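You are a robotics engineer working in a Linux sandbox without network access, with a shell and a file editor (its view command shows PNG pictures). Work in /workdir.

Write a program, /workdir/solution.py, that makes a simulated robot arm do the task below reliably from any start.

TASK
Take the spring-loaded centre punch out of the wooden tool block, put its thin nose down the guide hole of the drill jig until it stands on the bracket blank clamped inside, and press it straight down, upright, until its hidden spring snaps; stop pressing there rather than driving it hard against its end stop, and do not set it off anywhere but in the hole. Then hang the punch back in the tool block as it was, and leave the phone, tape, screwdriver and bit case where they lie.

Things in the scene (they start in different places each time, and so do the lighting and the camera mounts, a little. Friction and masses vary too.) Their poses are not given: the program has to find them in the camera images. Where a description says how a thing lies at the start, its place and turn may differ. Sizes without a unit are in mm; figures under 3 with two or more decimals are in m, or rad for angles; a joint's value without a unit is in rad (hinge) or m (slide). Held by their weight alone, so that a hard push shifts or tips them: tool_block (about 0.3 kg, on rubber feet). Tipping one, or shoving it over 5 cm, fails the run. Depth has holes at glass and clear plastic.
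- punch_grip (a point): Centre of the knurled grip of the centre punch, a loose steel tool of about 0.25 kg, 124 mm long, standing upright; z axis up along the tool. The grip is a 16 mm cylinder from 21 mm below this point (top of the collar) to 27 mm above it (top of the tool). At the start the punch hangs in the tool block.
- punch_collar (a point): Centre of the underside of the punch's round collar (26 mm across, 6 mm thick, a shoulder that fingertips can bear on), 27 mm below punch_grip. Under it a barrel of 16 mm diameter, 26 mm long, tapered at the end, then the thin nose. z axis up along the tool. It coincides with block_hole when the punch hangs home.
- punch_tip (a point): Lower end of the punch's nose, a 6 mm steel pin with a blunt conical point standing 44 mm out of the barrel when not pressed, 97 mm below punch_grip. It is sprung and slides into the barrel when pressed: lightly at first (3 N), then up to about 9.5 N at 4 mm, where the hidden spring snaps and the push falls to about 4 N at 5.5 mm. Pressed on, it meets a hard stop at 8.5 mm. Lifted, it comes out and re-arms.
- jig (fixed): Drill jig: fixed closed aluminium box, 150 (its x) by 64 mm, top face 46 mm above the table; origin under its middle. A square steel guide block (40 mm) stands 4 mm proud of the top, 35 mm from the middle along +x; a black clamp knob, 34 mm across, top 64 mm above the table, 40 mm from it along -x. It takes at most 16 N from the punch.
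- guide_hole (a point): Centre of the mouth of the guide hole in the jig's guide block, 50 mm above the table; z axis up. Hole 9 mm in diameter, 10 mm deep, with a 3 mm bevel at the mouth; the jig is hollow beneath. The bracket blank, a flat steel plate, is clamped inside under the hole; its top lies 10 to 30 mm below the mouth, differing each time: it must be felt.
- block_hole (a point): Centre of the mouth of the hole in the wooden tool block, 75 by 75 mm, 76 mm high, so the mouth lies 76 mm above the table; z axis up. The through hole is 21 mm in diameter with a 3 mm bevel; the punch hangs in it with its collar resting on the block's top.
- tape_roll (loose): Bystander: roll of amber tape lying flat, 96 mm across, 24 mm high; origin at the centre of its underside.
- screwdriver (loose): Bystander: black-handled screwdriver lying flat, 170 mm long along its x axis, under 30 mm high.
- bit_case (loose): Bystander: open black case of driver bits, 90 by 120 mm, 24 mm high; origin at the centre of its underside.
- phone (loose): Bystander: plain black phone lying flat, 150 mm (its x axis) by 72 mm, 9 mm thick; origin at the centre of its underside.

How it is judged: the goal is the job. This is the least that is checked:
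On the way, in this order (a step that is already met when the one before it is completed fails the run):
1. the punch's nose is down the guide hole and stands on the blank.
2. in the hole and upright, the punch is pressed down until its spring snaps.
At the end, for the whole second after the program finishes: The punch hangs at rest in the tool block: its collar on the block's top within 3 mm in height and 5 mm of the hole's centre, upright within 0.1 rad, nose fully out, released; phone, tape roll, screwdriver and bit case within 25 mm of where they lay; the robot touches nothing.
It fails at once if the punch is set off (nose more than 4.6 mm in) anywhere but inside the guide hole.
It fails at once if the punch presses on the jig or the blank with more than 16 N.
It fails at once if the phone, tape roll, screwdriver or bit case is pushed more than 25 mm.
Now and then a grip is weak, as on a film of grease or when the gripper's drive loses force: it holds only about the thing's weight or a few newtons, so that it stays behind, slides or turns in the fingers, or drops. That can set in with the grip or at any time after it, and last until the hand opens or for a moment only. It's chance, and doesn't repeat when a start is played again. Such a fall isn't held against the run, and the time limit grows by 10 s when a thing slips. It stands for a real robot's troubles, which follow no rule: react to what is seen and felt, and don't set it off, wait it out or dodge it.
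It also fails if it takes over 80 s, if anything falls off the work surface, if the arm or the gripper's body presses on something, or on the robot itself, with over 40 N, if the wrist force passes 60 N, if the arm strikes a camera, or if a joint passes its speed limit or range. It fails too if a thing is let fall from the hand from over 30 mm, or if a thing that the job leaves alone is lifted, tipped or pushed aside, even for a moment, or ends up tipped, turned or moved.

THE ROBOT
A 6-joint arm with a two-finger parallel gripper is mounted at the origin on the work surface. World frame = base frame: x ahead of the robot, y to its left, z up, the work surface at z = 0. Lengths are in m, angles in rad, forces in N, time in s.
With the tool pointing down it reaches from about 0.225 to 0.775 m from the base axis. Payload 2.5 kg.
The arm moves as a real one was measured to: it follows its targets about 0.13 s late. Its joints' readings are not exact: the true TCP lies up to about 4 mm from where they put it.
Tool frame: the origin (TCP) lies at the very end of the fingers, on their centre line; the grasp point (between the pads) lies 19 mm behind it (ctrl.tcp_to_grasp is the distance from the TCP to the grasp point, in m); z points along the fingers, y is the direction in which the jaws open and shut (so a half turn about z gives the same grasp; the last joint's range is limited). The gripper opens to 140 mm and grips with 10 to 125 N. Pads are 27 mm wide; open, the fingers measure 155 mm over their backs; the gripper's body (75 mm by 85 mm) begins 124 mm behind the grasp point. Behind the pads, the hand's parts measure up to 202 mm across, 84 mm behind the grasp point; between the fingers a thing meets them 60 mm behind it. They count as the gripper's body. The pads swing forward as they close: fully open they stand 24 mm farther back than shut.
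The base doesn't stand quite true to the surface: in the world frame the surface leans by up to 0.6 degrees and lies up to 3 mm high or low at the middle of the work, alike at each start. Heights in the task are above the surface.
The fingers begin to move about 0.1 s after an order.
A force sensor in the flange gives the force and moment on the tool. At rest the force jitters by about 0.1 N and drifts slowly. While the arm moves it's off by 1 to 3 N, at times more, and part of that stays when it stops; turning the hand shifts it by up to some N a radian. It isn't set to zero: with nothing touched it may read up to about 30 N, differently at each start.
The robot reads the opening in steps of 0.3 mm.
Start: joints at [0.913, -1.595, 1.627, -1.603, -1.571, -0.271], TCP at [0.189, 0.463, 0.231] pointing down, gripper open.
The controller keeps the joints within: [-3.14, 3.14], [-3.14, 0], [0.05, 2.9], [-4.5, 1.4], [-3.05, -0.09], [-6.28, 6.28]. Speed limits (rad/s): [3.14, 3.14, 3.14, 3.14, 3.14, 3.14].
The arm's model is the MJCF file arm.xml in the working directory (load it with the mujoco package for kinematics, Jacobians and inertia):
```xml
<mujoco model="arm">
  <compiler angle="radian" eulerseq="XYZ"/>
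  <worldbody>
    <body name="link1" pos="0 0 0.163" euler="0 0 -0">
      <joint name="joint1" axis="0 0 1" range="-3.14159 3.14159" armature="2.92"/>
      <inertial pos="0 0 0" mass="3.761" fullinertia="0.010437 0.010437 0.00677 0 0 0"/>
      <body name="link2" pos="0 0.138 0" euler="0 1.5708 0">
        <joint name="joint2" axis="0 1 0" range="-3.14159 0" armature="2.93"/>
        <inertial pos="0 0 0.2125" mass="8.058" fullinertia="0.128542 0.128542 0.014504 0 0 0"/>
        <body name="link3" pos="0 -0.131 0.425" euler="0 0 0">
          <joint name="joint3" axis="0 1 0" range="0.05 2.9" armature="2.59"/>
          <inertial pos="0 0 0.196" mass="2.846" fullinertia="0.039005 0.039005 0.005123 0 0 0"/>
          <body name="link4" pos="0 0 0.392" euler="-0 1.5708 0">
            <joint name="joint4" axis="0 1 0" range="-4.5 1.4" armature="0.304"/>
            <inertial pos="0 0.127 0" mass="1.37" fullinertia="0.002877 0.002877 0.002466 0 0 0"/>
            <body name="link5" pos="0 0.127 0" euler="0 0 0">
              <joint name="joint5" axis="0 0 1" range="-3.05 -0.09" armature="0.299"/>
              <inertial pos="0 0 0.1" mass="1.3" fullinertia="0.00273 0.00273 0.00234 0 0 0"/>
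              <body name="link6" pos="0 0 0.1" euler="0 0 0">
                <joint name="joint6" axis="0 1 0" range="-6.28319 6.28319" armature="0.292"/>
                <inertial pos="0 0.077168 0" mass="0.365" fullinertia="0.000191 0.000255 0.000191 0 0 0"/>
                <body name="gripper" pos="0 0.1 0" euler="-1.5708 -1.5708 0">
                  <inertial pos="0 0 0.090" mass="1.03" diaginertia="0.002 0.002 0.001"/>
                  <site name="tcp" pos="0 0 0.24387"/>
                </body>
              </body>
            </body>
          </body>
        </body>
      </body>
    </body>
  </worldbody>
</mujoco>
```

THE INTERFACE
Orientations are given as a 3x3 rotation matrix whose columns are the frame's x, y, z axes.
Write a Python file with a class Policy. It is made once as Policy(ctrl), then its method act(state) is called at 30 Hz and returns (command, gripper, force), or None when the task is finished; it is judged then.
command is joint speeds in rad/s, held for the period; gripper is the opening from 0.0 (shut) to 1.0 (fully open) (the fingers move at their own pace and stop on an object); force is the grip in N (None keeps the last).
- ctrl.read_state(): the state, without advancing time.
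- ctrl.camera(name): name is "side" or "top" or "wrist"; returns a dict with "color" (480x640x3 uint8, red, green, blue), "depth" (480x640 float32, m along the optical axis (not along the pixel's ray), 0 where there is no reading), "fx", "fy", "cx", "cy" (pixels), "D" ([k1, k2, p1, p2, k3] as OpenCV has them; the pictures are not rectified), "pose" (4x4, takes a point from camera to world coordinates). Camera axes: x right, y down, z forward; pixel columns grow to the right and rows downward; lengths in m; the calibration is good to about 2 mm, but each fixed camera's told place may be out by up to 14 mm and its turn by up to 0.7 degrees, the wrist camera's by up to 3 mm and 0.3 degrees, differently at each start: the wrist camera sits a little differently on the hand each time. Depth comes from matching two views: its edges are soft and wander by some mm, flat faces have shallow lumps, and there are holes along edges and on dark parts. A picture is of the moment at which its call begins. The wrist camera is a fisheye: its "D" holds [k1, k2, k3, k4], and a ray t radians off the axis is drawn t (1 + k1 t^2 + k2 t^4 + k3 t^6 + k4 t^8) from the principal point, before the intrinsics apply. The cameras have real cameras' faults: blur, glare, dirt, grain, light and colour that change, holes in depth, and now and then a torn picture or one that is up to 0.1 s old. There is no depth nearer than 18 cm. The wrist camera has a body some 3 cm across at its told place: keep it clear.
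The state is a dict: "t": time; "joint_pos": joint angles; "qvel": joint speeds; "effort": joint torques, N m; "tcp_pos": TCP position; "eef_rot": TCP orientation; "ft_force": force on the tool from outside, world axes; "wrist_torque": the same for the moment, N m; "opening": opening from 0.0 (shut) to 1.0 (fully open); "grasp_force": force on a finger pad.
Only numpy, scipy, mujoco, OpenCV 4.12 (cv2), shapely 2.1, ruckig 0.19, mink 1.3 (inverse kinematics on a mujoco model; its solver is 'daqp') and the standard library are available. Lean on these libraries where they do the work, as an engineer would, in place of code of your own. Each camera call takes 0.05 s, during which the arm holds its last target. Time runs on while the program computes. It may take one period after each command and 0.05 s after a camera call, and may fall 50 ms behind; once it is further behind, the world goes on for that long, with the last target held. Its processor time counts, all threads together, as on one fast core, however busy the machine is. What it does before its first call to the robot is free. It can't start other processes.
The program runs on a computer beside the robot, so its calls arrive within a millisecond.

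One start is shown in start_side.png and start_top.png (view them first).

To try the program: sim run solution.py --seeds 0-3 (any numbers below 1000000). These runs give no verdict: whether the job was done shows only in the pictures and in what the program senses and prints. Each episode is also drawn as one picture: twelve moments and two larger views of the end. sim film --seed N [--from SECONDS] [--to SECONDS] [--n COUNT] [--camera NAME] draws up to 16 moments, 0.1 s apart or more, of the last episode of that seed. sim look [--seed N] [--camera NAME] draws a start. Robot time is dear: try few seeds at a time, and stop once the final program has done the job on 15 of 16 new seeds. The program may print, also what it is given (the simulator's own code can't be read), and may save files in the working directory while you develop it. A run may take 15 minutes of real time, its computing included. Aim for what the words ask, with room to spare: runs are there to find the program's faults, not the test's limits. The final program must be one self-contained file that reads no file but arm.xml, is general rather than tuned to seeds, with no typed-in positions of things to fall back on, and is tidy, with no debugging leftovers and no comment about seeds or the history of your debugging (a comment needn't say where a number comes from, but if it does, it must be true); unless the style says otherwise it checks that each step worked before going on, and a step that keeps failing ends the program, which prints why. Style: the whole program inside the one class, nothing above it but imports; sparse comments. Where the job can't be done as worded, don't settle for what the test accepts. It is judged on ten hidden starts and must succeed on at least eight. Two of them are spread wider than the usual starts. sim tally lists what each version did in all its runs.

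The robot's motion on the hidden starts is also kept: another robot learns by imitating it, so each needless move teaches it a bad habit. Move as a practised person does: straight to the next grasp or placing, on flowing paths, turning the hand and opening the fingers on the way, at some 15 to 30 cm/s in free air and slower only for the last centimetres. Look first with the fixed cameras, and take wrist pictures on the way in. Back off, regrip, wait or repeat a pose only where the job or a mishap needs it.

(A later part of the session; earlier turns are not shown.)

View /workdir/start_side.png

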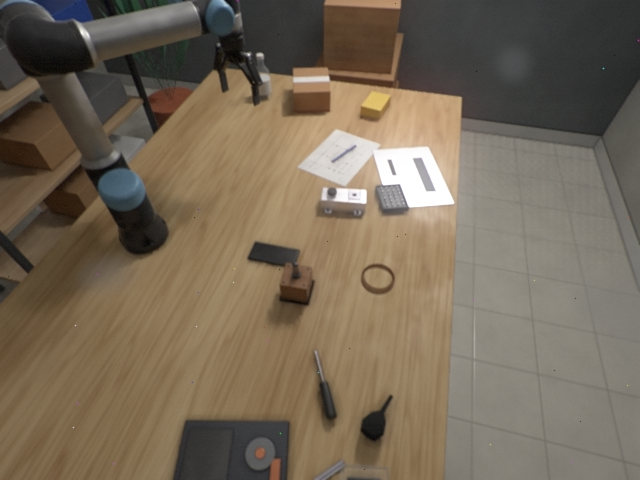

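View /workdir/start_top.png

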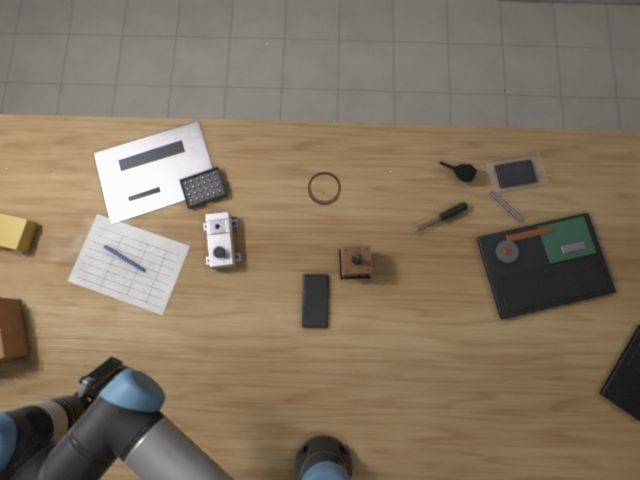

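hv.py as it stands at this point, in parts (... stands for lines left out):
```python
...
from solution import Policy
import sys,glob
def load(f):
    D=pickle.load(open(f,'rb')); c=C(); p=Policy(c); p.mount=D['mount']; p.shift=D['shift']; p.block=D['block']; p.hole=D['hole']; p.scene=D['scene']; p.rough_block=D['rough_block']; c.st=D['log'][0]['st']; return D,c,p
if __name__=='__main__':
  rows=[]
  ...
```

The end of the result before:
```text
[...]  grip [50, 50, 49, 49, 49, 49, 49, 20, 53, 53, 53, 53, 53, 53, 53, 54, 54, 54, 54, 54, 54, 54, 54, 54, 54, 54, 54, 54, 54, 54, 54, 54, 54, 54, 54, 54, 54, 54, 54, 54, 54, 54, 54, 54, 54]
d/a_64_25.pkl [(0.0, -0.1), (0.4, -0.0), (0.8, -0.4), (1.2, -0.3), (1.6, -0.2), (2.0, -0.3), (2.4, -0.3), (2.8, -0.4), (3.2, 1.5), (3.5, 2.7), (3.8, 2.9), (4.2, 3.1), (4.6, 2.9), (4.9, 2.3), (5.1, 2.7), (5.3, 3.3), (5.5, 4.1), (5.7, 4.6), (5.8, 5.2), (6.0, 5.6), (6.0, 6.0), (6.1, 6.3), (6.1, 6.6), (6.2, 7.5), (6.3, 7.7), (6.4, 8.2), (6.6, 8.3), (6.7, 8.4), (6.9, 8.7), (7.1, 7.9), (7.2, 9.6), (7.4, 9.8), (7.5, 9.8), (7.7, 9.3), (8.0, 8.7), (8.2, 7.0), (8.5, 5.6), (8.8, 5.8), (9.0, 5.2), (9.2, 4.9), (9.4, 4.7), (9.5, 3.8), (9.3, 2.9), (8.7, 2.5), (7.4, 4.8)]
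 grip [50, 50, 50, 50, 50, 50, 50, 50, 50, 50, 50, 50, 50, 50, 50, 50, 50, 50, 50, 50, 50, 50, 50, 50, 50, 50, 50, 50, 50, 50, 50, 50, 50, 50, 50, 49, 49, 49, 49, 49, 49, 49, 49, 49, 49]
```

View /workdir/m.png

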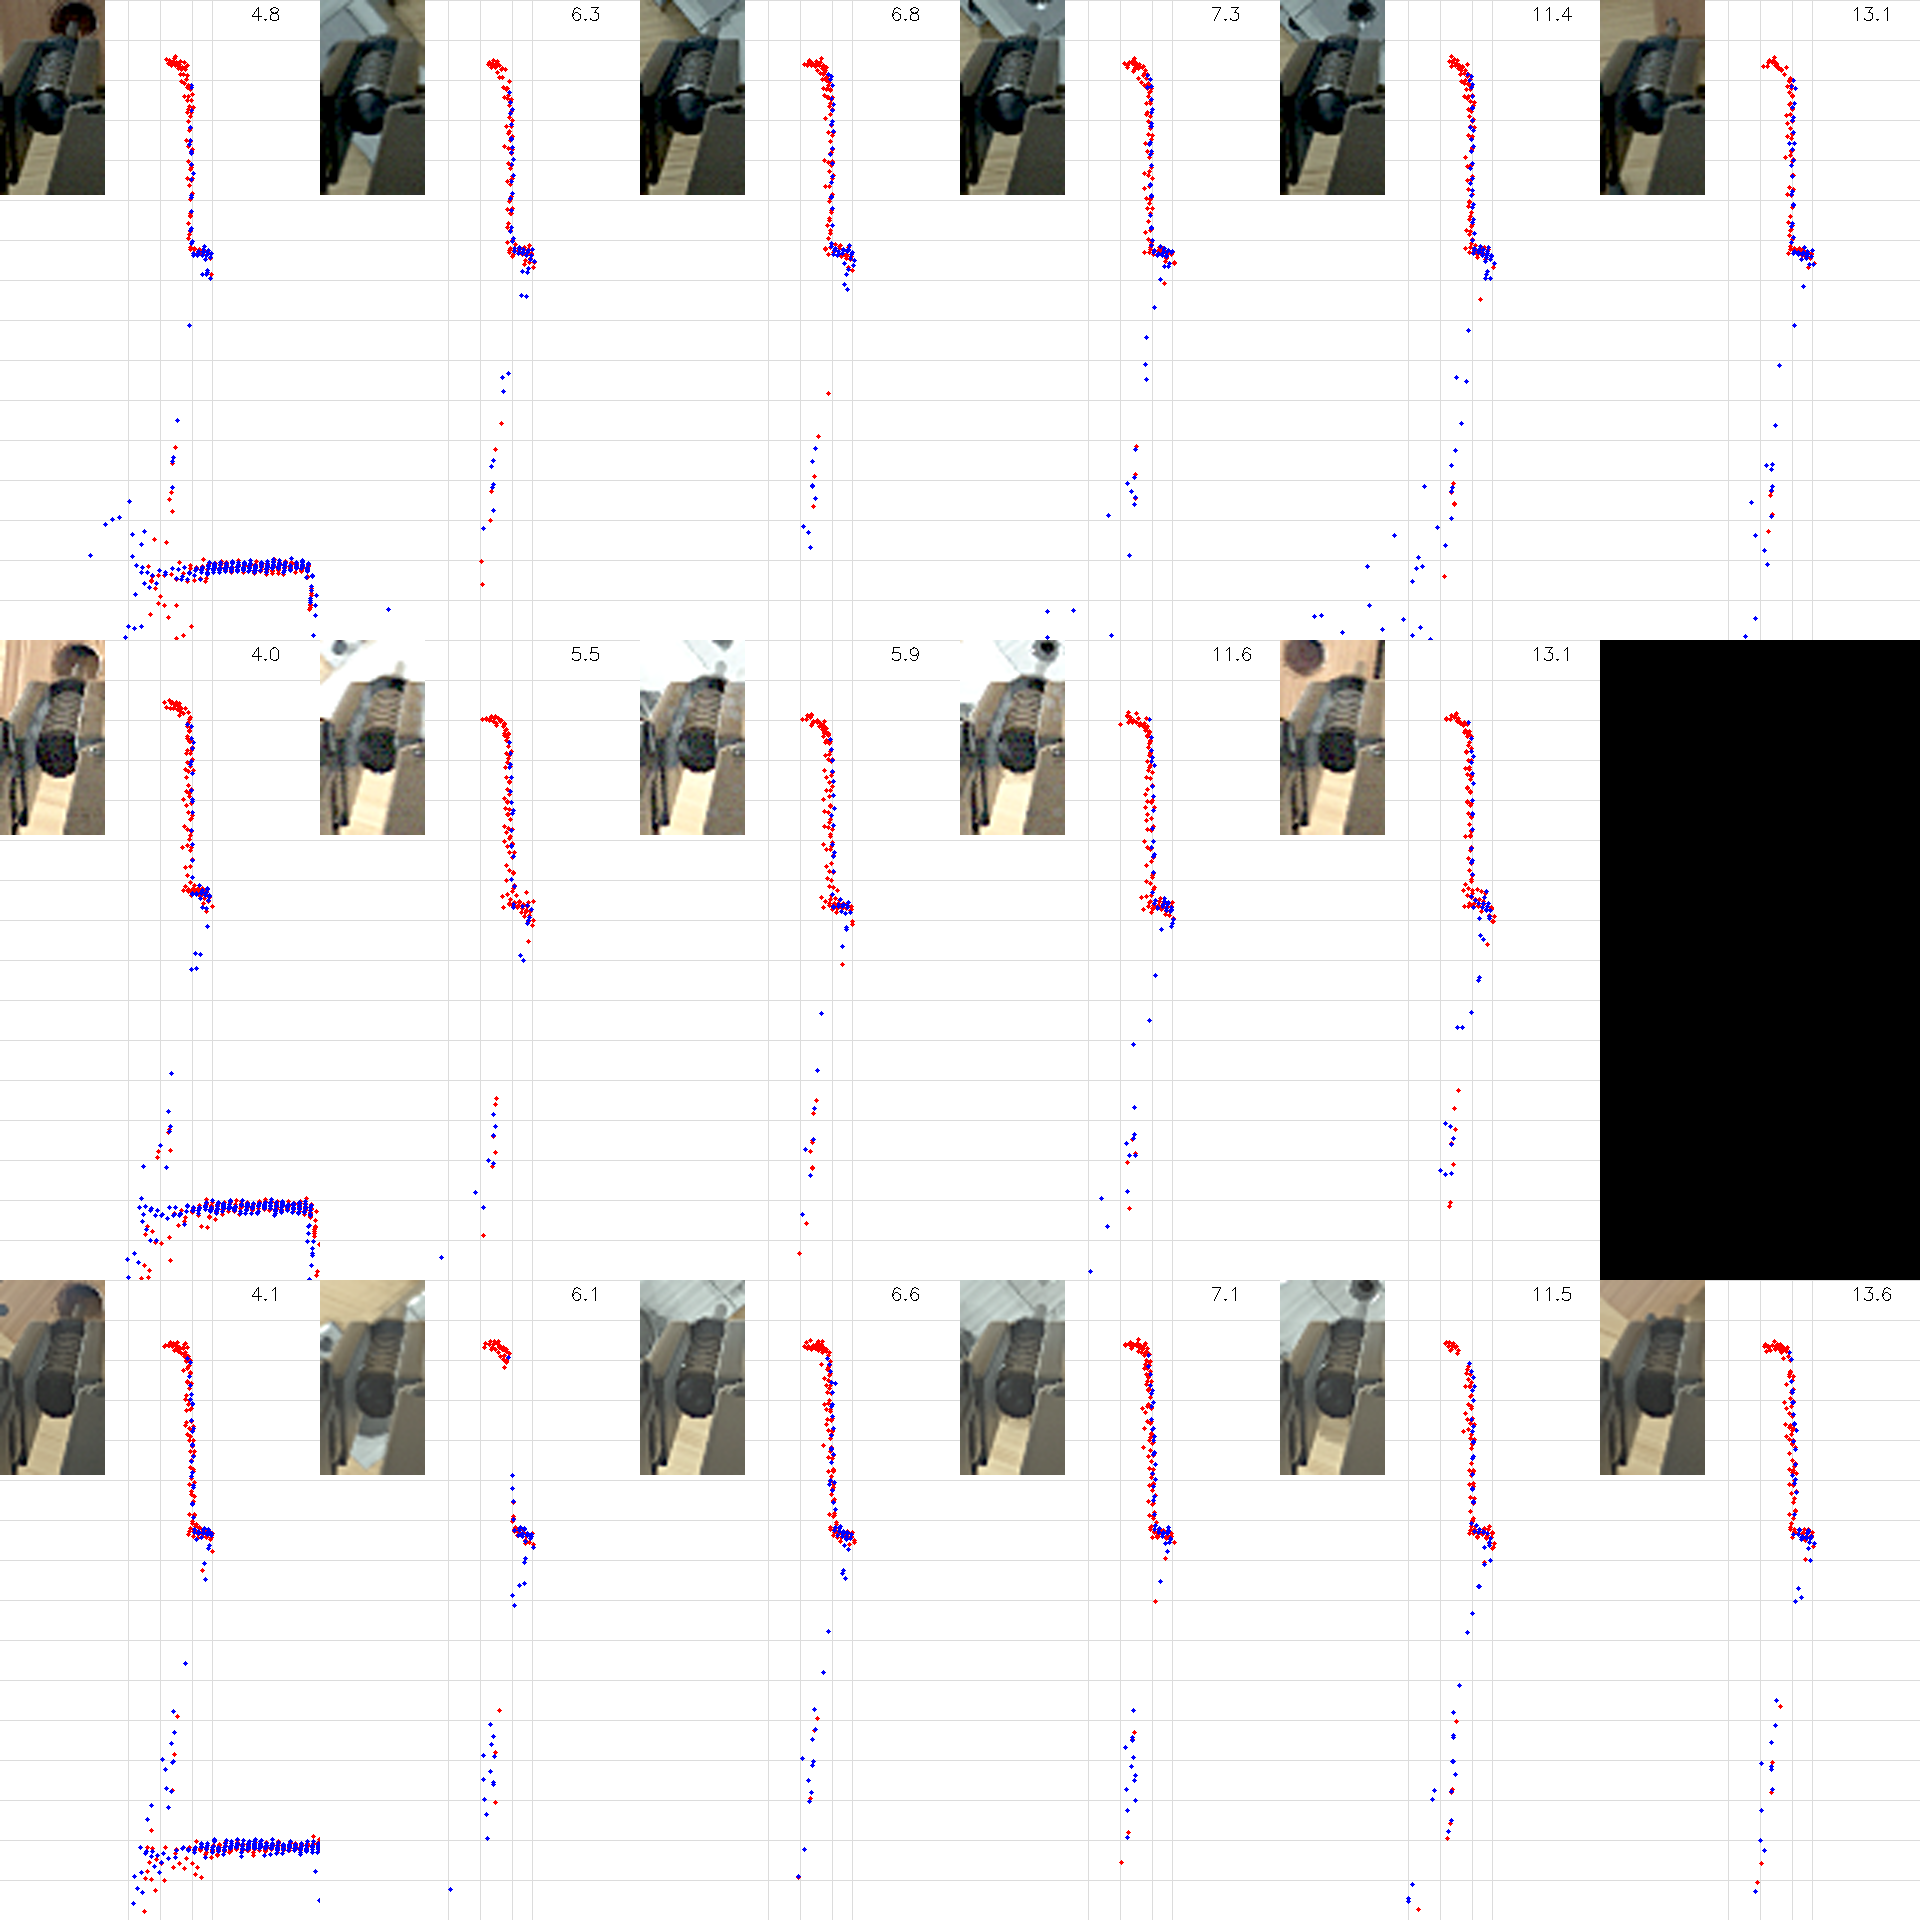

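```bash
cd /workdir; cat > hv2.py <<'E'
from hv import *
import time
for f in sorted(glob.glob('d/%s*.pkl'%sys.argv[1])):
    D,c,p=load(f); print(f)
    for P in D['pics']:
        if P['hold'] is None: continue
        c.p={'wrist':P['p']}; v=p.look(); floor=.076 if np.linalg.norm(v.place[:2]-p.block[:2])<.1 else .064
        L=(v.points[v.points[:,2]>floor+.005]-v.place)@v.turn; x,y,z=L.T
        L=L[((abs(y)<.005)|((z>.002)&(abs(y)<.013)))&(abs(x)<.09)&(z>-.058)&(z<.12)]
        o=[]
        for Q,n in((L[::1+len(L)//150],15),(L,15)):
            t=time.process_time(); h,sh=p.refine(Q,p.held,np.array([0,.009,0.])); cl,ax=p.held(h); o+=[np.r_[h[:2]*1e3,h[2],(cl-.07*ax)[0]*1e3,sh,(time.process_time()-t)*1e3].round(3)]
        print(len(L),*o)
E
OMP_NUM_THREADS=1 python hv2.py a_
```

```text
d/a_59_-8.pkl
162 [ 0.179  9.521 -0.009  0.843  0.951 17.984] [ 0.084  9.478 -0.007  0.577  0.944 12.341]
174 [ 0.234  8.897 -0.011  1.019  0.897 15.748] [ 0.245  9.152 -0.012  1.069  0.931 14.331]
175 [ 0.236  9.735 -0.009  0.849  0.955 17.791] [ 0.33   9.694 -0.012  1.204  0.971 18.838]
179 [ 0.196  9.47  -0.015  1.23   0.956 13.673] [ 0.208  9.488 -0.015  1.258  0.961 16.786]
190 [ 0.327  9.32  -0.007  0.813  0.895 16.537] [ 0.329  9.377 -0.008  0.907  0.921 17.516]
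170 [ 0.208  9.238 -0.001  0.279  0.906 12.081] [ 0.248  9.328 -0.001  0.324  0.918 13.983]
d/a_59_19.pkl
165 [-0.117  9.501 -0.002  0.01   0.928 15.381] [-0.116  9.504 -0.002  0.025  0.933 13.47 ]
162 [ 0.296 12.81  -0.017  1.476  0.951 14.878] [ 0.272 12.797 -0.017  1.484  0.951 16.791]
168 [ 0.219  6.92  -0.017  1.426  0.833  9.559] [ 0.259  6.765 -0.016  1.407  0.821 13.32 ]
176 [ 0.25   6.983 -0.013  1.161  0.852 15.154] [ 0.418 12.794 -0.013  1.33   0.949 22.518]
170 [ 0.228 12.919 -0.012  1.07   0.894 27.398] [ 0.329 13.033 -0.013  1.266  0.912 31.566]
d/a_64_25.pkl
187 [ 0.734  9.947 -0.023  2.336  0.968 26.657] [ 0.963  9.929 -0.029  3.022  0.947 33.215]
106 [ 0.178  9.739 -0.019  1.483  0.943 16.747] [ 0.178  9.739 -0.019  1.483  0.943 16.676]
183 [ 1.108 10.407 -0.032  3.345  0.913 24.825] [ 1.489 10.217 -0.044  4.563  0.94  29.593]
181 [ 1.217  9.937 -0.036  3.77   0.956 30.309] [ 0.781  9.844 -0.023  2.401  0.978 33.346]
160 [ 0.71   9.639 -0.016  1.865  0.938 16.318] [ 0.573  9.62  -0.013  1.48   0.944 18.259]
170 [ 2.222 10.456 -0.059  6.336  0.929 19.784] [ 1.971 10.66  -0.049  5.415  0.929 21.669]
```

```bash
cd /workdir; python - <<'E'
s=open('solution.py').read()
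def rep(a,b,n=1):
    global s
    assert s.count(a)==n,(a,s.count(a))
    s=s.replace(a,b)
rep("PUNCH = ((0.008, 0.0, 0.054), (0.013, 0.0, 0.006), (0.008, -0.024, 0.006), (0.003, -0.070, 0.0))","PUNCH = ((0.008, 0.006, 0.053), (0.013, 0.0, 0.006), (0.008, -0.024, 0.0), (0.003, -0.069, -0.024))")
a=s.index("    def off_punch"); b=s.index("    def see_hanging")
s=s[:a]+'''    def off_punch(self, points, collar, axis, eye):
        """Distance of points from the part of the punch's surface that faces `eye`."""
        offset, sight = points - collar, eye - collar
        along, above = (offset * axis).sum(-1), (sight * axis).sum(-1)
        sight = sight - above[..., None] * axis
        front = (offset * sight).sum(-1) / (np.linalg.norm(sight, axis=-1) + 1e-9)
        behind = np.minimum(front, 0.0) ** 2
        square = np.maximum((offset * offset).sum(-1) - along * along, 0.0)
        radius, aside = np.sqrt(square), np.sqrt(np.maximum(square - behind, 0.0))
        least = np.inf
        for size, low, high in self.PUNCH:
            wall = (aside - size) ** 2 + behind + (along - np.clip(along, low, high)) ** 2
            face = np.maximum(radius - size, 0.0) ** 2 + (along - np.where(above > 0, high, low)) ** 2
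            least = np.minimum(least, np.minimum(wall, face))
        return np.sqrt(least)

    def refine(self, points, placing, start, eye):
        fit = least_squares(lambda p: 1000 * self.off_punch(points, *placing(p), eye), start,
                            loss="cauchy", f_scale=1.0, x_scale="jac", ftol=1e-3, max_nfev=12)
        return fit.x, np.mean(fit.fun < 2.0)

'''+s[b:]
rep("turn=hand[:3, :3], points=points)","turn=hand[:3, :3], eye=picture[\"pose\"][:3, 3], points=points)")
rep("self.UP), start)","self.UP), start, view.eye)")
open('solution.py','w').write(s)
E
sed -i 's/np.array(\[0,.009,0.\]))/np.array([0,.0128 if "59_19" in f and P["t"]>5 else .009,0.]),(v.eye-v.place)@v.turn)/; s/for Q,n in((L\[::1+len(L)\/\/150\],15),(L,15))/for Q,n in((L,15),(np.r_[L,L[L[:,2]>.035],L[L[:,2]>.035]],15))/' hv2.py; OMP_NUM_THREADS=1 python hv2.py a_
```

```text
d/a_59_-8.pkl
162 [ 0.021  9.    -0.005  0.387  0.944 10.851] [ 0.041  9.003 -0.006  0.431  0.883  9.442]
174 [ 0.188  8.992 -0.01   0.888  0.937  8.931] [ 0.145  9.001 -0.008  0.729  0.871 11.73 ]
175 [ 0.23   9.104 -0.01   0.96   0.983  8.99 ] [ 0.236  9.103 -0.01   0.957  0.975 11.623]
179 [ 0.128  9.276 -0.012  1.     0.966 13.948] [ 0.13   9.289 -0.012  0.993  0.941 16.472]
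190 [ 0.245  9.161 -0.006  0.659  0.916  9.457] [ 0.212  9.223 -0.004  0.512  0.833 12.304]
170 [0.203 9.114 0.001 0.167 0.935 9.26 ] [0.181 9.143 0.001 0.079 0.883 9.107]
d/a_59_19.pkl
165 [-0.144  9.146 -0.001 -0.065  0.958  8.023] [-0.187  9.135  0.    -0.216  0.927  7.974]
162 [ 0.278 12.706 -0.017  1.496  0.957 12.824] [ 0.201 12.726 -0.015  1.217  0.947 16.211]
168 [ 0.332 12.774 -0.014  1.336  0.952  8.212] [ 0.243 12.794 -0.011  1.033  0.929  7.835]
176 [ 0.37  12.73  -0.011  1.133  0.977  9.674] [ 0.3   12.763 -0.008  0.884  0.947 10.923]
170 [ 0.192 12.585 -0.01   0.858  0.918 10.087] [ 0.1   12.577 -0.007  0.569  0.895  9.972]
d/a_64_25.pkl
187 [ 0.508  9.452 -0.015  1.584  0.957 10.984] [ 0.319  9.39  -0.009  0.963  0.937  8.334]
106 [ 0.157  9.522 -0.015  1.176  0.943 11.139] [ 0.088  9.515 -0.011  0.872  0.928  9.669]
183 [ 0.621  9.635 -0.017  1.84   0.951 13.097] [ 0.393  9.575 -0.01   1.102  0.922 10.452]
181 [ 0.474  9.396 -0.014  1.447  0.983 10.502] [ 0.332  9.389 -0.009  0.997  0.972 10.316]
160 [ 0.446  9.334 -0.009  1.088  0.95  10.581] [ 0.368  9.347 -0.006  0.78   0.938  7.845]
170 [ 0.757  9.907 -0.012  1.609  0.965 11.107] [ 0.553  9.929 -0.005  0.934  0.917 10.3  ]
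```

```bash
cd /workdir; python - <<'E'
s=open('solution.py').read()
def rep(a,b,n=1):
    global s
    assert s.count(a)==n,(a,s.count(a))
    s=s.replace(a,b)
def sub(a,b,new):
    global s
    i=s.index(a); j=s.index(b,i); s=s[:i]+new+s[j:]
rep("        self.fired = False\n","        self.fired = self.fell = False\n")
rep('''                fell_at = self.state["tcp_pos"].copy()''','''                self.fell, fell_at = True, self.state["tcp_pos"].copy()''')
rep('''        self.aim(np.r_[collar + self.GRIP_AT''','''        if self.hole is None:
            # The fixed camera is out by about as much at the jig as at the block.
            error = collar - self.block
            self.hole, self.scene = self.rough_hole + error, self.scene + error * [1, 1, 0]
        self.aim(np.r_[collar + self.GRIP_AT''')
sub("        return (yield from self.lift","    def sight_hole",'''        return (yield from self.lift())

    def lift(self):
        """Draws the punch straight up out of the block; false if it slid, turned or is weakly held."""
        before, top = self.hold.copy(), self.block[2]
        self.raise_tip(top + 0.036, 0.2)
        yield from self.until(lambda: self.tip(planned=True)[2] > top + 0.026)
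        self.see_hold(self.look(), top)
        return bool(np.all(np.abs(self.hold - before) < [0.005, 0.005, 0.08])) and self.firm()

    def mark(self):
        """Carries the punch to the jig, stands it on the blank and sets it off."""
        yaw = self.pose[3]
        ahead = np.array([np.cos(yaw), np.sin(yaw), 0.0])
        # The fingers hide what lies behind the nose, so the hole is kept just ahead of it.
        self.aim(self.tip_at(self.hole - 0.008 * ahead + 0.060 * self.UP, yaw), climb=0.05)
        yield from self.until(lambda: self.remaining() < 0.02 and (self.hole - self.tip()) @ ahead > -0.004)
        for nudge in ((0, 0), (0, 0), (0.004, 0), (-0.004, 0), (0, 0.004), (0, -0.004)):
            if not (yield from self.sight_hole(yaw, ahead)):
                return
            mouth = self.hole + nudge[0] * ahead + nudge[1] * np.cross(self.UP, ahead)
            yield from self.until(lambda: abs(self.pose[4] + self.hold[2]) < 0.02)
            self.aim(self.tip_at(mouth + 0.010 * self.UP, yaw), climb=0.08, arrive=-self.FEEL)
            yield from self.until(lambda: self.arrived)
            peak, before = 0.0, self.hold[1]
            if (yield from self.stand_on_blank()):
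                peak = yield from self.press()
            # A slip in the fingers lets the force collapse too, but short of the spring's peak.
            self.fired = peak > 9.0
            self.raise_tip(mouth[2] + 0.060, 0.2)
            yield from self.until(lambda: self.tip(planned=True)[2] > mouth[2] + 0.050)
            self.see_hold(self.look(), self.hole[2])
            self.fired = self.fired or (peak > 0 and self.hold[1] > before - 0.001)
            if self.fired or self.state["t"] > 60:
                return
            print("The punch did not go off; trying again.")

''')
rep('''                self.aim(self.tip_at(self.hole - back * ahead + 0.050 * self.UP, yaw))''','''                self.aim(self.tip_at(self.hole - back * ahead + 0.060 * self.UP, yaw))''')
rep("seen = self.see_hole(view, self.hole, 0.0045, 0.0075, 0.035)","seen = self.see_hole(view)")
rep('''                continue
            self.hole = seen
            if last is not None and np.linalg.norm(seen - last) < 0.003:
                return True
            last = seen
            self.aim(self.tip_at(seen + 0.026 * self.UP, yaw), climb=0.06)
''','''                continue
            self.hole = seen
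            self.aim(self.tip_at(seen + 0.026 * self.UP, yaw), climb=0.08)
            if last is not None and np.linalg.norm(seen - last) < 0.003:
                return True
            last = seen
''')
rep("load[2] > 2.2 else","load[2] > 2.0 else")
rep("np.clip((4.0 - load[2]) / 2.5, -1.5, 1.0)","np.clip((3.3 - load[2]) / 2.0, -1.5, 1.0)")
rep("if resting >= 9 and","if resting >= 7 and")
sub("    def press(self)","    def search(self",'''    def press(self):
        """Pushes down until the force peaks and collapses; returns the peak, or 0 if it never does."""
        peak, peak_at, tense_at = 0.0, None, None
        for _ in range(360):
            height, load = self.tip()[2], self.load(self.tip())
            if load[2] > peak:
                peak, peak_at = load[2], height
            if peak > 7.5 and tense_at is None:
                tense_at = height
            if tense_at is not None:
                collapsed = load[2] < peak - 3.0 and peak_at - height > 0.0012
                if collapsed or tense_at - height > 0.003:
                    return peak if load[2] < peak - 2.0 else 0.0
            if load[2] > 13.0 or self.hole[2] - height > 0.036 + self.hold[1]:
                break
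            self.creep(0.005, load)
            yield
        return 0.0

    def hang(self):
        """Carries the punch over the block, lowers it until the collar seats and lets go."""
        yaw = self.hanging_yaw()

        def over(height):
            return self.tip_at(self.block + height * self.UP, yaw)

        def lined_up(within):
            return np.linalg.norm(over(0)[:2] - self.pose[:2]) < within and np.abs(over(0)[3:] - self.pose[3:]).max() < 3 * within

        if not lined_up(0.003):
            self.raise_tip(max(self.block[2] + 0.045, self.tip(planned=True)[2]), 0.15)
            yield from self.until(lambda: self.tip(planned=True)[2] > self.block[2] + 0.010)
            self.aim(over(0.045), climb=0.1)
            yield from self.until(lambda: lined_up(0.012))
            if self.fell:
                yield from self.settle()
            view = self.look()
            self.see_hold(view, self.block[2])
            if self.fell:
                self.see_block(view)
            self.aim(over(0.012))
            yield from self.until(lambda: lined_up(0.002))
        self.aim(over(0.031 - self.NOSE), arrive=-0.04)
        self.tare()
        yield from self.until(lambda: self.arrived or self.load(self.tip())[2] > 6.0)
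        if not (yield from self.seat()):
            print("The collar did not seat.")
        yield from self.let_go(0.080)
        if self.see_hanging() is None:
            yield from self.settle()
            if self.see_hanging() is None:
                raise self.Dropped()

    def seat(self):
        """Lowers the barrel into the block, yielding sideways, until the collar takes the weight."""
        resting = 0
        for _ in range(200):
            collar = self.tip() + self.NOSE * self.UP
            height = collar[2] - self.block[2]
            if height > 0.029 and abs(self.load(collar)[2]) < 4.0:
                self.tare()
            load = self.load(collar - min(height, 0.026) * self.UP)
            resting = resting + 1 if load[2] > 2.0 else 0
            if resting and height < 0.003:
                return True
            if resting > 40 or height < -0.003 - self.hold[1]:
                break
            left = self.tip(planned=True)[2] + self.NOSE - self.block[2]
            speed = np.clip(7.0 * (left - 0.0015), 0.005, 0.04)
            self.creep(speed * np.clip((4.0 - load[2]) / 2.0, -0.5, 1.0), load * (height < 0.024))
            yield
        return False

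    def retrieve(self, place):
        """Finds the loose punch and, unless it fell home, picks it up ready to be hung."""
        self.opening, self.force = 0.056, 80.0
        collar, axis, view = yield from self.search(place)
        if np.linalg.norm(collar - self.block) < 0.008 and axis[2] > np.cos(0.1):
            return
        pose, hold = self.plan_grasp(collar, axis, view)
        ready = pose - np.r_[0.07 * self.rotation(pose)[:, 2], 0, 0]
        self.opening = 0.040
        self.aim(np.r_[ready[:2], max(ready[2], 0.15), ready[3:]])
        yield from self.until(lambda: self.remaining() < 0.02 and np.abs(self.pose[3:] - pose[3:]).max() < 0.1)
        self.aim(ready, climb=0.2)
        yield from self.until(lambda: self.arrived)
        view = self.look()
        near = view.points[self.off_punch(view.points, collar, axis, view.eye) < 0.010]
        near = near[self.height(near) > 0.005]
        if len(near) < 40:
            raise self.Dropped()
        collar, axis = self.fit_punch(near, collar, axis, view.eye)
        pose, hold = self.grasp_on(collar, axis, pose[3], pose[4])
        self.tare()
        self.aim_straight(pose, 0.08)
        yield from self.until(lambda: self.arrived or self.load(pose[:3])[2] > 8.0)
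        if not (self.arrived and (yield from self.grip(hold))):
            yield from self.let_go(0.08)
            raise self.Dropped()
        if axis[2] > 0.7:
            self.aim_straight(pose + np.r_[0.04 * axis, 0, 0], 0.06)
            yield from self.until(lambda: self.arrived)
        self.aim(np.r_[self.pose[:2], self.block[2] + 0.130, self.pose[3:]], climb=0.2)
        yield from self.until(lambda: self.pose[2] > self.block[2] + 0.120)
        self.see_hold(self.look(), self.block[2])

''')
rep("return *found, view.points","return *found, view")
sub("    def plan_grasp","        lean, heading",'''    def plan_grasp(self, collar, axis, view):
        """The reachable grasp most nearly along the punch that touches nothing else."""
        others = view.points[(self.height(view.points) > 0.006) & ((view.points - view.place) @ view.turn[:, 2] > 0.005)]
        others = others[self.off_punch(others, collar, axis, view.eye) > 0.008]
''')
sub("            x, y, z = np.abs((others","            if struck",'''            x, y, z = ((others - pose[:3]) @ self.rotation(pose)).T
            struck = ((z < 0.002) & (abs(x) < 0.015) & (abs(y) < 0.030)) | ((z < -0.06) & (abs(x) < 0.045) & (abs(y) < 0.07))
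''')
rep("place[2] = max(place[2], self.ground(place) + 0.003 + 0.0135 * abs(np.sin(pitch)))","place[2] += max(0.0, 0.003 + 0.0135 * abs(np.sin(pitch)) - self.height(place))")
rep('''    def grip(self, hold):''','''    def firm(self):
        return self.state["grasp_force"] > 0.6 * self.force

    def grip(self, hold):''')
rep('''firm + 1 if self.state["grasp_force"] > 0.6 * self.force else 0''','''firm + 1 if self.firm() else 0''')
rep('''    def straight(self, pose, speed):''','''    def raise_tip(self, height, climb):
        self.aim(self.pose + np.r_[0, 0, height - self.tip(planned=True)[2], 0, 0], climb=climb)

    def aim_straight(self, pose, speed):''')
rep('''way[2])
        yield from self.until(lambda: self.arrived)
''','''way[2])
''')
sub("            table = cloud[valid]","            height = np.where",'''            self.fit_table(cloud[valid][::20])
            cloud[..., 2] = self.height(cloud)
''')
rep('''            self.rough_block = np.r_[block[0], self.BLOCK_TOP]
            self.block, self.hole = self.rough_block.copy(), None
''','''            self.block, self.hole = np.r_[block[0], self.BLOCK_TOP], None
''')
rep('''        mask = cv2.morphologyEx(mask.astype(np.uint8), cv2.MORPH_CLOSE, np.ones((3, 3))), mask
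        count, labels, stats, _ = cv2.connectedComponentsWithStats(cv2.morphologyEx(mask[0], cv2.MORPH_OPEN, np.ones((3, 3))))
''','''        solid = cv2.morphologyEx(mask.astype(np.uint8), cv2.MORPH_CLOSE, np.ones((3, 3)))
        count, labels, stats, _ = cv2.connectedComponentsWithStats(cv2.morphologyEx(solid, cv2.MORPH_OPEN, np.ones((3, 3))))
''')
rep("& mask[1]]","& mask]")
sub("    def ground(self","    def off_punch",'''    def fit_table(self, points):
        self.table = np.array([0.0, 0.0, np.median(points[:, 2])])
        for band in (0.015, 0.008, 0.005):
            flat = points[np.abs(self.height(points)) < band]
            self.table = np.linalg.lstsq(np.c_[flat[:, :2], np.ones(len(flat))], flat[:, 2], rcond=None)[0]

    def height(self, points):
        return points[..., 2] - points[..., :2] @ self.table[:2] - self.table[2]

''')
sub("    def see_hold(self","    def see_loose",'''    def see_hold(self, view, floor):
        """Updates the hold if the picture shows that the punch has slid or turned in the fingers."""
        local = (view.points[view.points[:, 2] > floor + 0.005] - view.place) @ view.turn
        x, y, z = local.T
        beyond = (z > 0.002) & (np.abs(y) < 0.013)
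        local = local[((np.abs(y) < 0.005) | beyond) & (np.abs(x) < 0.09) & (z > -0.058) & (z < 0.12)]
        if len(local) < 15:
            return
        local, eye = local[::1 + len(local) // 250], (view.eye - view.place) @ view.turn
        slide, swing = (a.ravel() for a in np.meshgrid(np.arange(-0.046, 0.046, 0.002), np.arange(-0.48, 0.5, 0.06)))
        x, z, tilt = self.hold[0] - slide * np.sin(self.hold[2]), self.hold[1] + slide * np.cos(self.hold[2]), self.hold[2]
        # The punch turns about the middle of its length between the pads.
        pivot = np.minimum(z - 0.054, 0.0) / 2
        holds = np.array([x * np.cos(swing) - (z - pivot) * np.sin(swing), x * np.sin(swing) + (z - pivot) * np.cos(swing) + pivot, tilt + swing])
        possible = (z > 0.0) & (z < 0.056)
        collars, axes = (a[possible, None].astype(np.float32) for a in self.held(holds))
        cost = np.minimum(self.off_punch(local[::2].astype(np.float32), collars, axes, eye.astype(np.float32)), 0.004).mean(1)
        start = holds[:, possible][:, np.argmin(cost + (0.002 * np.abs(slide) + 0.0002 * np.abs(swing))[possible])]
        nose = local[local[:, 2] > start[1] + 0.025]
        hold, share = self.refine(np.r_[local, nose, nose], self.held, start, eye)
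        (collar, axis), (old_collar, old_axis) = self.held(hold), self.held(self.hold)
        moved = collar - old_collar - self.NOSE * (axis - old_axis)
        if share > 0.55 and (abs(moved[0]) > 0.0025 or abs(moved[2]) > 0.0018):
            print(f"The punch has moved {1000 * np.linalg.norm(moved):.0f} mm in the fingers.")
            self.hold = hold

    def see_block(self, view):
        """Updates the block's place from the gap that its hole leaves in its top."""
        near = view.points[np.abs(view.points - self.block).max(1) < 0.05]
        top = near[np.abs(near[:, 2] - self.block[2]) < 0.010]
        if len(top) < 200:
            return
        level = np.median(top[:, 2])
        top = top[np.abs(top[:, 2] - level) < 0.0025]
        centres = self.block[:2] + np.mgrid[-0.02:0.0201:0.001, -0.02:0.0201:0.001].reshape(2, -1).T
        inside, around = (KDTree(top[:, :2]).query_ball_point(centres, r, return_length=True) for r in (0.012, 0.018))
        best = np.argmax(around - 3 * inside)
        if around[best] > 60 and inside[best] < 0.15 * around[best]:
            self.block = np.r_[centres[best], level]

    def see_hole(self, view):
        """The centre of the guide hole's mouth: a dark disc in a level face at the jig's height."""
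        guess, bore, mouth, rim, reach, cell = self.hole, 0.0045, 0.0075, 0.0125, 0.035, 0.001
        near = view.points[np.abs(view.points[:, :2] - guess[:2]).max(1) < reach + 0.02]
        face = near[np.abs(near[:, 2] - guess[2]) < 0.012]
        if len(face) < 150:
            return None
        level = np.median(face[:, 2])
        span = np.arange(-reach - rim, reach + rim, cell)
        x, y = np.meshgrid(guess[0] + span, guess[1] + span)
        grid = np.dstack([x, y, np.full_like(x, level)])
        image = np.log(self.sample(view.picture, grid) + 15)
        u, v = cell * np.mgrid[-12:13, -12:13]
        radius, sector = np.hypot(u, v), np.floor(np.arctan2(u, v) / (np.pi / 4)) % 8

        def mean(mask):
            return cv2.filter2D(image, -1, (mask / mask.sum()).astype(np.float32), borderType=cv2.BORDER_REPLICATE)

        ring = np.sort([mean((radius > mouth) & (radius < rim) & (sector == k)) for k in range(8)], 0)[2]
        core = mean(radius < bore)
        eye, ray = (view.eye - view.place) @ view.turn, (grid - view.eye) @ view.turn
        past_fingers = eye[0] - eye[2] * ray[..., 0] / ray[..., 2] > 0.017
        contrast = np.where(past_fingers & (np.hypot(x - guess[0], y - guess[1]) < reach), ring - core, 0.0)
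        for _ in range(3):
            best = np.unravel_index(contrast.argmax(), contrast.shape)
            if contrast[best] < 0.25:
                break
            apart = np.hypot(x - x[best], y - y[best])
            contrast[apart < rim] = 0.0
            weight = np.where(apart < 0.004, np.maximum(core[apart < 0.004].min() + 0.08 - core, 0.0), 0.0)
            centre = np.tensordot(weight, grid, 2) / weight.sum()
            distance = np.linalg.norm(near[:, :2] - centre[:2], axis=1)
            around = near[(distance > mouth + 0.002) & (distance < mouth + 0.011), 2]
            around = around[around < level + 0.02]
            if len(around) < 40 or np.mean(np.abs(around - level) < 0.006) < 0.85:
                continue
            # The dark core is the bore, which begins 3 mm below the mouth.
            top = np.median(around)
            centre = view.eye + (centre - view.eye) * (view.eye[2] - top + 0.003) / (view.eye[2] - level)
            return np.r_[centre[:2], top]
        return None

''')
rep("from scipy.spatial.transform","from scipy.spatial import KDTree\nfrom scipy.spatial.transform")
rep('''        scene = self.scene + np.r_[self.block[:2] - self.rough_block[:2], 0.0]
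        np.maximum.at(before, cells(scene), np.minimum(scene[:, 2], self.BLOCK_TOP))''','''        np.maximum.at(before, cells(self.scene), np.minimum(self.scene[:, 2], self.BLOCK_TOP))''')
rep("        height = points[:, 2] - self.ground(points)\n","        self.fit_table(points[::10])\n        height = self.height(points)\n")
rep('sight = middle - view.picture["pose"][:3, 3]','sight = middle - view.eye')
rep("np.abs(self.off_punch(blob, collars, axis))","self.off_punch(blob, collars, axis, view.eye)")
rep("0], axis)\n                error = np.abs(self.off_punch(blob, *found))","0], axis, view.eye)\n                error = self.off_punch(blob, *found, view.eye)")
rep("def fit_punch(self, points, collar, axis):","def fit_punch(self, points, collar, axis, eye):")
rep("np.r_[collar, 0.0, 0.0])[0])","np.r_[collar, 0.0, 0.0], eye)[0])")
open('solution.py','w').write(s)
h=open('harness.py').read()
h=h.replace("s.rough_block[0]*100,s.rough_block[1]*100","s.rough_hole[0]*100,s.rough_hole[1]*100").replace("rough_block=s.rough_block,","").replace("see_loose plan_grasp","see_loose plan_grasp see_block").replace("r if n!='see_hold' else s.hold","s.hold if n=='see_hold' else s.block if n=='see_block' else r")
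open('harness.py','w').write(h)
E
sed -i "s/ p.rough_block=D\['rough_block'\];//" hv.py
cat > t_jig.py <<'E'
def tamper(s,r):
    if not hasattr(s,'t0') and s.fired: s.t0=s.state['t']
    if hasattr(s,'t0') and s.state['t']-s.t0<0.8: return r[0],0.3,r[2]
    return r
E
cat > t_mid.py <<'E'
def tamper(s,r):
    if not hasattr(s,'t0') and s.phase=='mark' and np.linalg.norm(s.state['tcp_pos'][:2]-s.block[:2])>0.09: s.t0=s.state['t']
    if hasattr(s,'t0') and s.state['t']-s.t0<0.25: return r[0],0.16,r[2]
    return r
E
./dev.sh j 3-4 t_jig.py; ./dev.sh m 5-6 t_mid.py
```

```text
seed 3: ran (26.37 s)
  peaks (forces smoothed over 0.04 s; joint_speed as a share of its limit): {'wrist_N': 7.79, 'joint_speed': 0.43}
  printed:
    2.95 see_hanging -> [ 0.4113 -0.1913  0.0755]
    3.67 see_hanging -> [ 0.4115 -0.1904  0.0758]
    4.17 grip -> True [ 0.4115 -0.1905  0.006 ]
    4.92 see_hold -> [0.    0.009 0.   ]
    4.92 lift -> True [ 0.4117 -0.1905  0.0935]
    4.92 take -> True [ 0.4117 -0.1905  0.0935]
    6.90 see_hold -> [0.    0.009 0.   ]
    6.90 see_hole -> [0.5762 0.2409 0.0524]
    7.32 see_hold -> [0.    0.009 0.   ]
    7.32 see_hole -> [0.5756 0.2403 0.0522]
    10.42 stand_on_blank -> True [0.5755 0.2402 0.032 ]
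    11.28 press -> 10.431488608616837 [0.5751 0.2402 0.0286]
    11.93 see_hold -> [0.    0.009 0.   ]
    11.93 mark -> None [0.5751 0.2401 0.094 ]
    The punch is not where it should be; looking for it.
    13.92 see_loose -> (array([0.5698, 0.2604, 0.0988]), array([-0.1167,  0.3497,  0.9296]))
    14.27 see_loose -> (array([0.5697, 0.2606, 0.0987]), array([-0.1051,  0.3553,  0.9288]))
    14.27 search -> (array([0.5697, 0.2606, 0.0987]), array([-0.1051,  0.3553,  0.9288])) 
    14.27 plan_grasp -> (array([ 0.5688,  0.2638,  0.1071, -1.2831, -0.3796]), [np.float64(-6.071532165918825e-18), np.float64(0.009000000000000006), np.float64(1.6653345369377353e-16)])
    17.85 grip -> True [0.5771 0.2297 0.0354]
    The punch has moved 6 mm in the fingers.
    19.27 see_hold -> [-0.001   0.0103 -0.0014]
    19.27 retrieve -> None [0.5708 0.251  0.1144]
    21.82 see_hold -> [-0.001   0.0103 -0.0014]
    21.82 see_block -> [ 0.4135 -0.1904  0.0754]
    23.92 seat -> True [ 0.4134 -0.1903  0.0056]
    24.72 let_go -> None 
    24.77 see_hanging -> [ 0.4138 -0.1905  0.0758]
    24.77 hang -> None 
    The punch was set off in the guide hole and hangs in its block again.
    saved j_57_22 shift [0.0006 0.0008 0.    ] maxcpu 0.130
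seed 4: ran (29.9 s)
  peaks (forces smoothed over 0.04 s; joint_speed as a share of its limit): {'wrist_N': 8.14, 'joint_speed': 0.34}
  printed:
    2.35 see_hanging -> [0.6524 0.1735 0.0751]
    3.07 see_hanging -> [0.6519 0.1738 0.0755]
    3.60 grip -> True [0.6519 0.1737 0.0057]
    4.35 see_hold -> [0.    0.009 0.   ]
    4.35 lift -> False [0.6521 0.1738 0.0933]
    4.35 take -> False [0.6521 0.1738 0.0933]
    6.45 seat -> True [0.6517 0.1738 0.0057]
    7.25 let_go -> None 
    7.30 see_hanging -> [0.6521 0.1743 0.0756]
    7.30 hang -> None 
    7.35 see_hanging -> [0.6519 0.1746 0.0755]
    8.10 see_hanging -> [0.6519 0.1738 0.0755]
    8.57 grip -> True [0.6519 0.1737 0.0058]
    9.32 see_hold -> [0.    0.009 0.   ]
    9.32 lift -> True [0.6521 0.1738 0.0933]
    9.32 take -> True [0.6521 0.1738 0.0933]
    11.37 see_hold -> [0.    0.009 0.   ]
    11.37 see_hole -> [ 0.619  -0.2726  0.047 ]
    11.85 see_hold -> [0.    0.009 0.   ]
    11.85 see_hole -> [ 0.6188 -0.2725  0.0472]
    14.62 stand_on_blank -> True [ 0.6187 -0.2724  0.0309]
    15.52 press -> 10.296935786068907 [ 0.6184 -0.2723  0.0275]
    The punch has moved 40 mm in the fingers.
    16.13 see_hold -> [ 0.0061  0.0479 -0.0212]
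    16.13 mark -> None [ 0.6257 -0.2702  0.0478]
    The punch is not where it should be; looking for it.
    18.02 see_loose -> (array([ 0.6223, -0.2985,  0.0968]), array([ 0.0811, -0.4233,  0.9024]))
    18.37 see_loose -> (array([ 0.622 , -0.2983,  0.0968]), array([ 0.0865, -0.4179,  0.9044]))
    18.37 search -> (array([ 0.622 , -0.2983,  0.0968]), array([ 0.0865, -0.4179,  0.9044])) 
    18.37 plan_grasp -> (array([ 0.6227, -0.3021,  0.105 , -1.3666,  0.4409]), [np.float64(1.431146867680866e-17), np.float64(0.00899999999999999), np.float64(-1.665334536937735e-16)])
    21.32 grip -> True [ 0.6162 -0.2743  0.0317]
    The punch has moved 5 mm in the fingers.
    22.73 see_hold -> [-0.0008  0.0107 -0.014 ]
    22.73 retrieve -> None [ 0.6183 -0.2847  0.1157]
    25.28 see_hold -> [-0.0008  0.0107 -0.014 ]
    25.28 see_block -> [0.6529 0.1728 0.0752]
    27.45 seat -> True [0.6527 0.1728 0.005 ]
    28.25 let_go -> None 
    28.30 see_hanging -> [0.653  0.1734 0.0754]
    28.30 hang -> None 
    The punch was set off in the guide hole and hangs in its block again.
    saved j_60_-27 shift [-0.0001  0.0007 -0.    ] maxcpu 0.113
seed 3 drawn, picture: /workdir/pics/film_16_3.png
seed 4 drawn, picture: /workdir/pics/film_16_4.png
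2 run
seed 5: ran (9.47 s)
  peaks (forces smoothed over 0.04 s; joint_speed as a share of its limit): {'wrist_N': 3.67, 'joint_speed': 0.35}
  printed:
    3.05 see_hanging -> [ 0.5037 -0.1965  0.0736]
    3.77 see_hanging -> [ 0.5035 -0.195   0.0738]
    4.30 grip -> True [ 0.5036 -0.195   0.004 ]
    5.05 see_hold -> [0.    0.009 0.   ]
    5.05 lift -> True [ 0.5037 -0.1952  0.0915]
    5.05 take -> True [ 0.5037 -0.1952  0.0915]
    The punch is not where it should be; looking for it.
    7.47 see_loose -> (array([0.4635, 0.0051, 0.0127]), array([-0.4359,  0.8873, -0.1506]))
    7.82 see_loose -> (array([0.4671, 0.0072, 0.0125]), array([-0.4827,  0.8649, -0.1379]))
    8.17 see_loose -> (array([0.4675, 0.0069, 0.0128]), array([-0.4559,  0.8778, -0.147 ]))
    8.17 search -> (array([0.4675, 0.0069, 0.0128]), array([-0.4559,  0.8778, -0.147 ])) 
    Giving up: the punch lies where the fingers cannot get at it
    saved m_46_8 shift [-0.002  0.    -0.   ] maxcpu 0.113
seed 6: stopped at 57.37 s: the program stopped with an error, or used up its computing time (57.37 s)
  peaks (forces smoothed over 0.04 s; joint_speed as a share of its limit): {'wrist_N': 2.37, 'joint_speed': 0.39}
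  printed:
    Traceback (most recent call last):
      File "/workdir/dev_m.py", line 832, in act
        if r is None: s.save()
                      ~~~~~~^^
      File "/workdir/dev_m.py", line 836, in save
        _pk.dump(dict(log=s.log,pics=s.pics,ev=s.ev,shift=s.shift,mount=s.mount,block=s.block,hole=s.hole,rough_hole=s.rough_hole,scene=s.scene),open('d/%s.pkl'%tag,'wb'))
        ~~~~~~~~^^^^^^^^^^^^^^^^^^^^^^^^^^^^^^^^^^^^^^^^^^^^^^^^^^^^^^^^^^^^^^^^^^^^^^^^^^^^^^^^^^^^^^^^^^^^^^^^^^^^^^^^^^^^^^^^^^^^^^^^^^^^^^^^^^^^^^^^^^^^^^^^^^^^^^^^^^^
    OSError: [Errno 27] File too large
    1.98 see_hanging -> [0.6069 0.3191 0.0796]
    2.67 see_hanging -> [0.6073 0.3192 0.08  ]
    3.20 grip -> True [0.6073 0.3192 0.0102]
    The punch is not where it should be; looking for it.
    4.65 see_loose -> (array([0.6066, 0.3204, 0.1269]), array([-0.0479,  0.0662,  0.9967]))
    5.00 see_loose -> (array([0.605 , 0.3211, 0.1326]), array([-0.1692,  0.1333,  0.9765]))
    5.35 see_loose -> (array([0.6054, 0.3254, 0.1255]), array([-0.205 ,  0.1548,  0.9664]))
    5.70 see_loose -> (array([0.607 , 0.3211, 0.1265]), array([0.0539, 0.2174, 0.9746]))
    6.05 see_loose -> (array([0.6052, 0.3215, 0.133 ]), array([-0.1534,  0.1296,  0.9796]))
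    6.40 see_loose -> (array([0.6071, 0.3207, 0.1265]), array([-0.0271,  0.1794,  0.9834]))
    6.75 see_loose -> (array([0.6067, 0.3205, 0.1263]), array([-0.0281,  0.1248,  0.9918]))
    6.75 search -> (array([0.6067, 0.3205, 0.1263]), array([-0.0281,  0.1248,  0.9918])) 
    6.75 plan_grasp -> (array([0.6065, 0.3217, 0.1352, 1.7921, 0.1282]), [np.float64(-1.0842021724855044e-18), np.float64(0.008999999999999996), np.float64(3.608224830031759e-16)])
    The grip is not sound; gripping again.
    10.70 grip -> False 
    11.53 let_go -> None 
    The punch is not where it should be; looking for it.
    13.52 see_loose -> (array([0.6067, 0.321 , 0.1266]), array([-0.0008,  0.1984,  0.9801]))
    13.87 see_loose -> (array([0.6065, 0.3213, 0.1266]), array([0.0059, 0.2006, 0.9797]))
    13.87 search -> (array([0.6065, 0.3213, 0.1266]), array([0.0059, 0.2006, 0.9797])) 
    13.87 plan_grasp -> (array([0.6066, 0.3231, 0.1354, 1.5415, 0.202 ]), [np.float64(2.3852447794681098e-18), np.float64(0.00899999999999999), np.float64(-1.1102230246251568e-16)])
    The grip is not sound; gripping again.
    17.58 grip -> False 
    18.42 let_go -> None 
    The punch is not where it should be; looking for it.
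    20.17 see_loose -> (array([0.6074, 0.321 , 0.126 ]), array([0.016 , 0.2273, 0.9737]))
    20.52 see_loose -> (array([0.6036, 0.3229, 0.1249]), array([-0.2444,  0.2107,  0.9465]))
    20.87 see_loose -> (array([0.6065, 0.3217, 0.1264]), array([-0.0256,  0.2418,  0.97  ]))
    21.22 see_loose -> (array([0.6065, 0.3204, 0.1261]), array([-0.1084,  0.1701,  0.9794]))
    21.57 see_loose -> (array([0.6054, 0.325 , 0.1241]), array([-0.0796,  0.3387,  0.9375]))
    21.92 see_loose -> (array([0.6061, 0.3197, 0.1265]), array([-0.1277,  0.1978,  0.9719]))
    22.27 see_loose -> (array([0.6035, 0.3234, 0.1247]), array([-0.1921,  0.2886,  0.938 ]))
    22.62 see_loose -> (array([0.606 , 0.3199, 0.1267]), array([-0.0832,  0.168 ,  0.9823]))
    22.97 see_loose -> (array([0.6034, 0.3234, 0.1241]), array([-0.1959,  0.2951,  0.9352]))
    23.32 see_loose -> (array([0.6037, 0.3234, 0.1246]), array([-0.1828,  0.2644,  0.9469]))
    23.32 search -> (array([0.6037, 0.3234, 0.1246]), array([-0.1828,  0.2644,  0.9469])) 
    23.32 plan_grasp -> (array([ 0.6017,  0.3262,  0.1343, -0.966 , -0.2   ]), [np.float64(0.0014322289076681026), np.float64(0.010177936658069892), np.float64(-0.12726269310925403)])
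    The grip is not sound; gripping again.
    27.43 grip -> False 
    28.27 let_go -> None 
    The punch is not where it should be; looking for it.
    30.48 see_loose -> (array([0.6026, 0.3161, 0.1248]), array([-0.3242,  0.013 ,  0.9459]))
    30.83 see_loose -> (array([0.6059, 0.3193, 0.1266]), array([-0.1992,  0.0839,  0.9764]))
    31.18 see_loose -> (array([0.6032, 0.3222, 0.1238]), array([-0.3161,  0.1687,  0.9336]))
    31.53 see_loose -> (array([0.6064, 0.3197, 0.1265]), array([-0.1758,  0.1022,  0.9791]))
    31.88 see_loose -> (array([0.6067, 0.3194, 0.127 ]), array([-0.0571,  0.0619,  0.9964]))
    32.23 see_loose -> (array([0.6029, 0.3223, 0.1245]), array([-0.3184,  0.1865,  0.9294]))
    32.58 see_loose -> None
    32.93 see_loose -> (array([0.6062, 0.3247, 0.124 ]), array([-0.1013,  0.3582,  0.9281]))
    33.28 see_loose -> (array([0.6039, 0.323 , 0.1247]), array([-0.2275,  0.2432,  0.9429]))
    33.63 see_loose -> (array([0.6068, 0.3206, 0.1264]), array([-0.1321,  0.1876,  0.9733]))
    33.98 see_loose -> (array([0.6069, 0.3202, 0.1265]), array([-0.0498,  0.0912,  0.9946]))
    34.33 see_loose -> (array([0.6075, 0.3198, 0.1267]), array([-0.0173,  0.0613,  0.998 ]))
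    34.33 search -> (array([0.6075, 0.3198, 0.1267]), array([-0.0173,  0.0613,  0.998 ])) 
    34.33 plan_grasp -> (array([0.6074, 0.3204, 0.1357, 1.8456, 0.0638]), [np.float64(-2.211772431870429e-17), np.float64(0.008999999999999989), np.float64(-2.220446049250313e-16)])
    The grip is not sound; gripping again.
    38.32 grip -> False 
    39.15 let_go -> None 
    The punch is not where it should be; looking for it.
    41.20 see_loose -> (array([0.6055, 0.3202, 0.1268]), array([-0.1653,  0.0967,  0.9815]))
    41.55 see_loose -> (array([0.6066, 0.3208, 0.1266]), array([-0.0223,  0.0812,  0.9964]))
    41.90 see_loose -> (array([0.6057, 0.321 , 0.1265]), array([-0.1187,  0.1173,  0.986 ]))
    42.25 see_loose -> (array([0.6057, 0.3225, 0.1326]), array([-0.0749,  0.1811,  0.9806]))
    42.60 see_loose -> (array([0.6076, 0.326 , 0.1249]), array([0.0353, 0.3051, 0.9517]))
    42.95 see_loose -> (array([0.6062, 0.3201, 0.1268]), array([-0.133 ,  0.0994,  0.9861]))
    43.30 see_loose -> (array([0.6042, 0.3235, 0.1257]), array([-0.0948,  0.1647,  0.9818]))
    43.65 see_loose -> (array([0.6057, 0.32  , 0.1267]), array([-0.1929,  0.0222,  0.981 ]))
    44.00 see_loose -> (array([0.6052, 0.3252, 0.1243]), array([-0.0824,  0.323 ,  0.9428]))
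    44.35 see_loose -> (array([0.6061, 0.3205, 0.1268]), array([-0.1244,  0.1206,  0.9849]))
    44.70 see_loose -> (array([0.6046, 0.3224, 0.1258]), array([-0.1269,  0.1546,  0.9798]))
    44.70 search -> (array([0.6046, 0.3224, 0.1258]), array([-0.1269,  0.1546,  0.9798])) 
    44.70 plan_grasp -> (array([ 0.6035,  0.3238,  0.1347, -0.8834, -0.2014]), [np.float64(-2.688821387764051e-17), np.float64(0.009000000000000011), np.float64(2.220446049250313e-16)])
    The grip is not sound; gripping again.
    48.72 grip -> False 
    49.55 let_go -> None 
    The punch is not where it should be; looking for it.
    51.60 see_loose -> (array([0.6056, 0.3226, 0.1328]), array([-0.1094,  0.2109,  0.9714]))
    51.95 see_loose -> (array([0.6067, 0.3205, 0.1265]), array([-0.0561,  0.2071,  0.9767]))
    52.30 see_loose -> (array([0.6048, 0.3226, 0.1325]), array([-0.1243,  0.1917,  0.9735]))
    52.65 see_loose -> (array([0.6049, 0.3216, 0.1327]), array([-0.1649,  0.151 ,  0.9747]))
    52.65 search -> (array([0.6049, 0.3216, 0.1327]), array([-0.1649,  0.151 ,  0.9747])) 
    52.65 plan_grasp -> (array([ 0.6035,  0.323 ,  0.1414, -0.7414, -0.2255]), [np.float64(6.938893903907228e-18), np.float64(0.009000000000000006), np.float64(-3.0531133177191805e-16)])
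    The grip is not sound; gripping again.
    56.53 grip -> False 
    57.37 let_go -> None 
    The punch is not where it should be; looking for it.
    Giving up: the punch keeps getting away
    saved m_66_-25 shift [ 0.0005 -0.0003  0.    ] maxcpu 0.154
seed 5 drawn, picture: /workdir/pics/film_18_5.png
seed 6 drawn, picture: /workdir/pics/film_18_6.png
2 run
```

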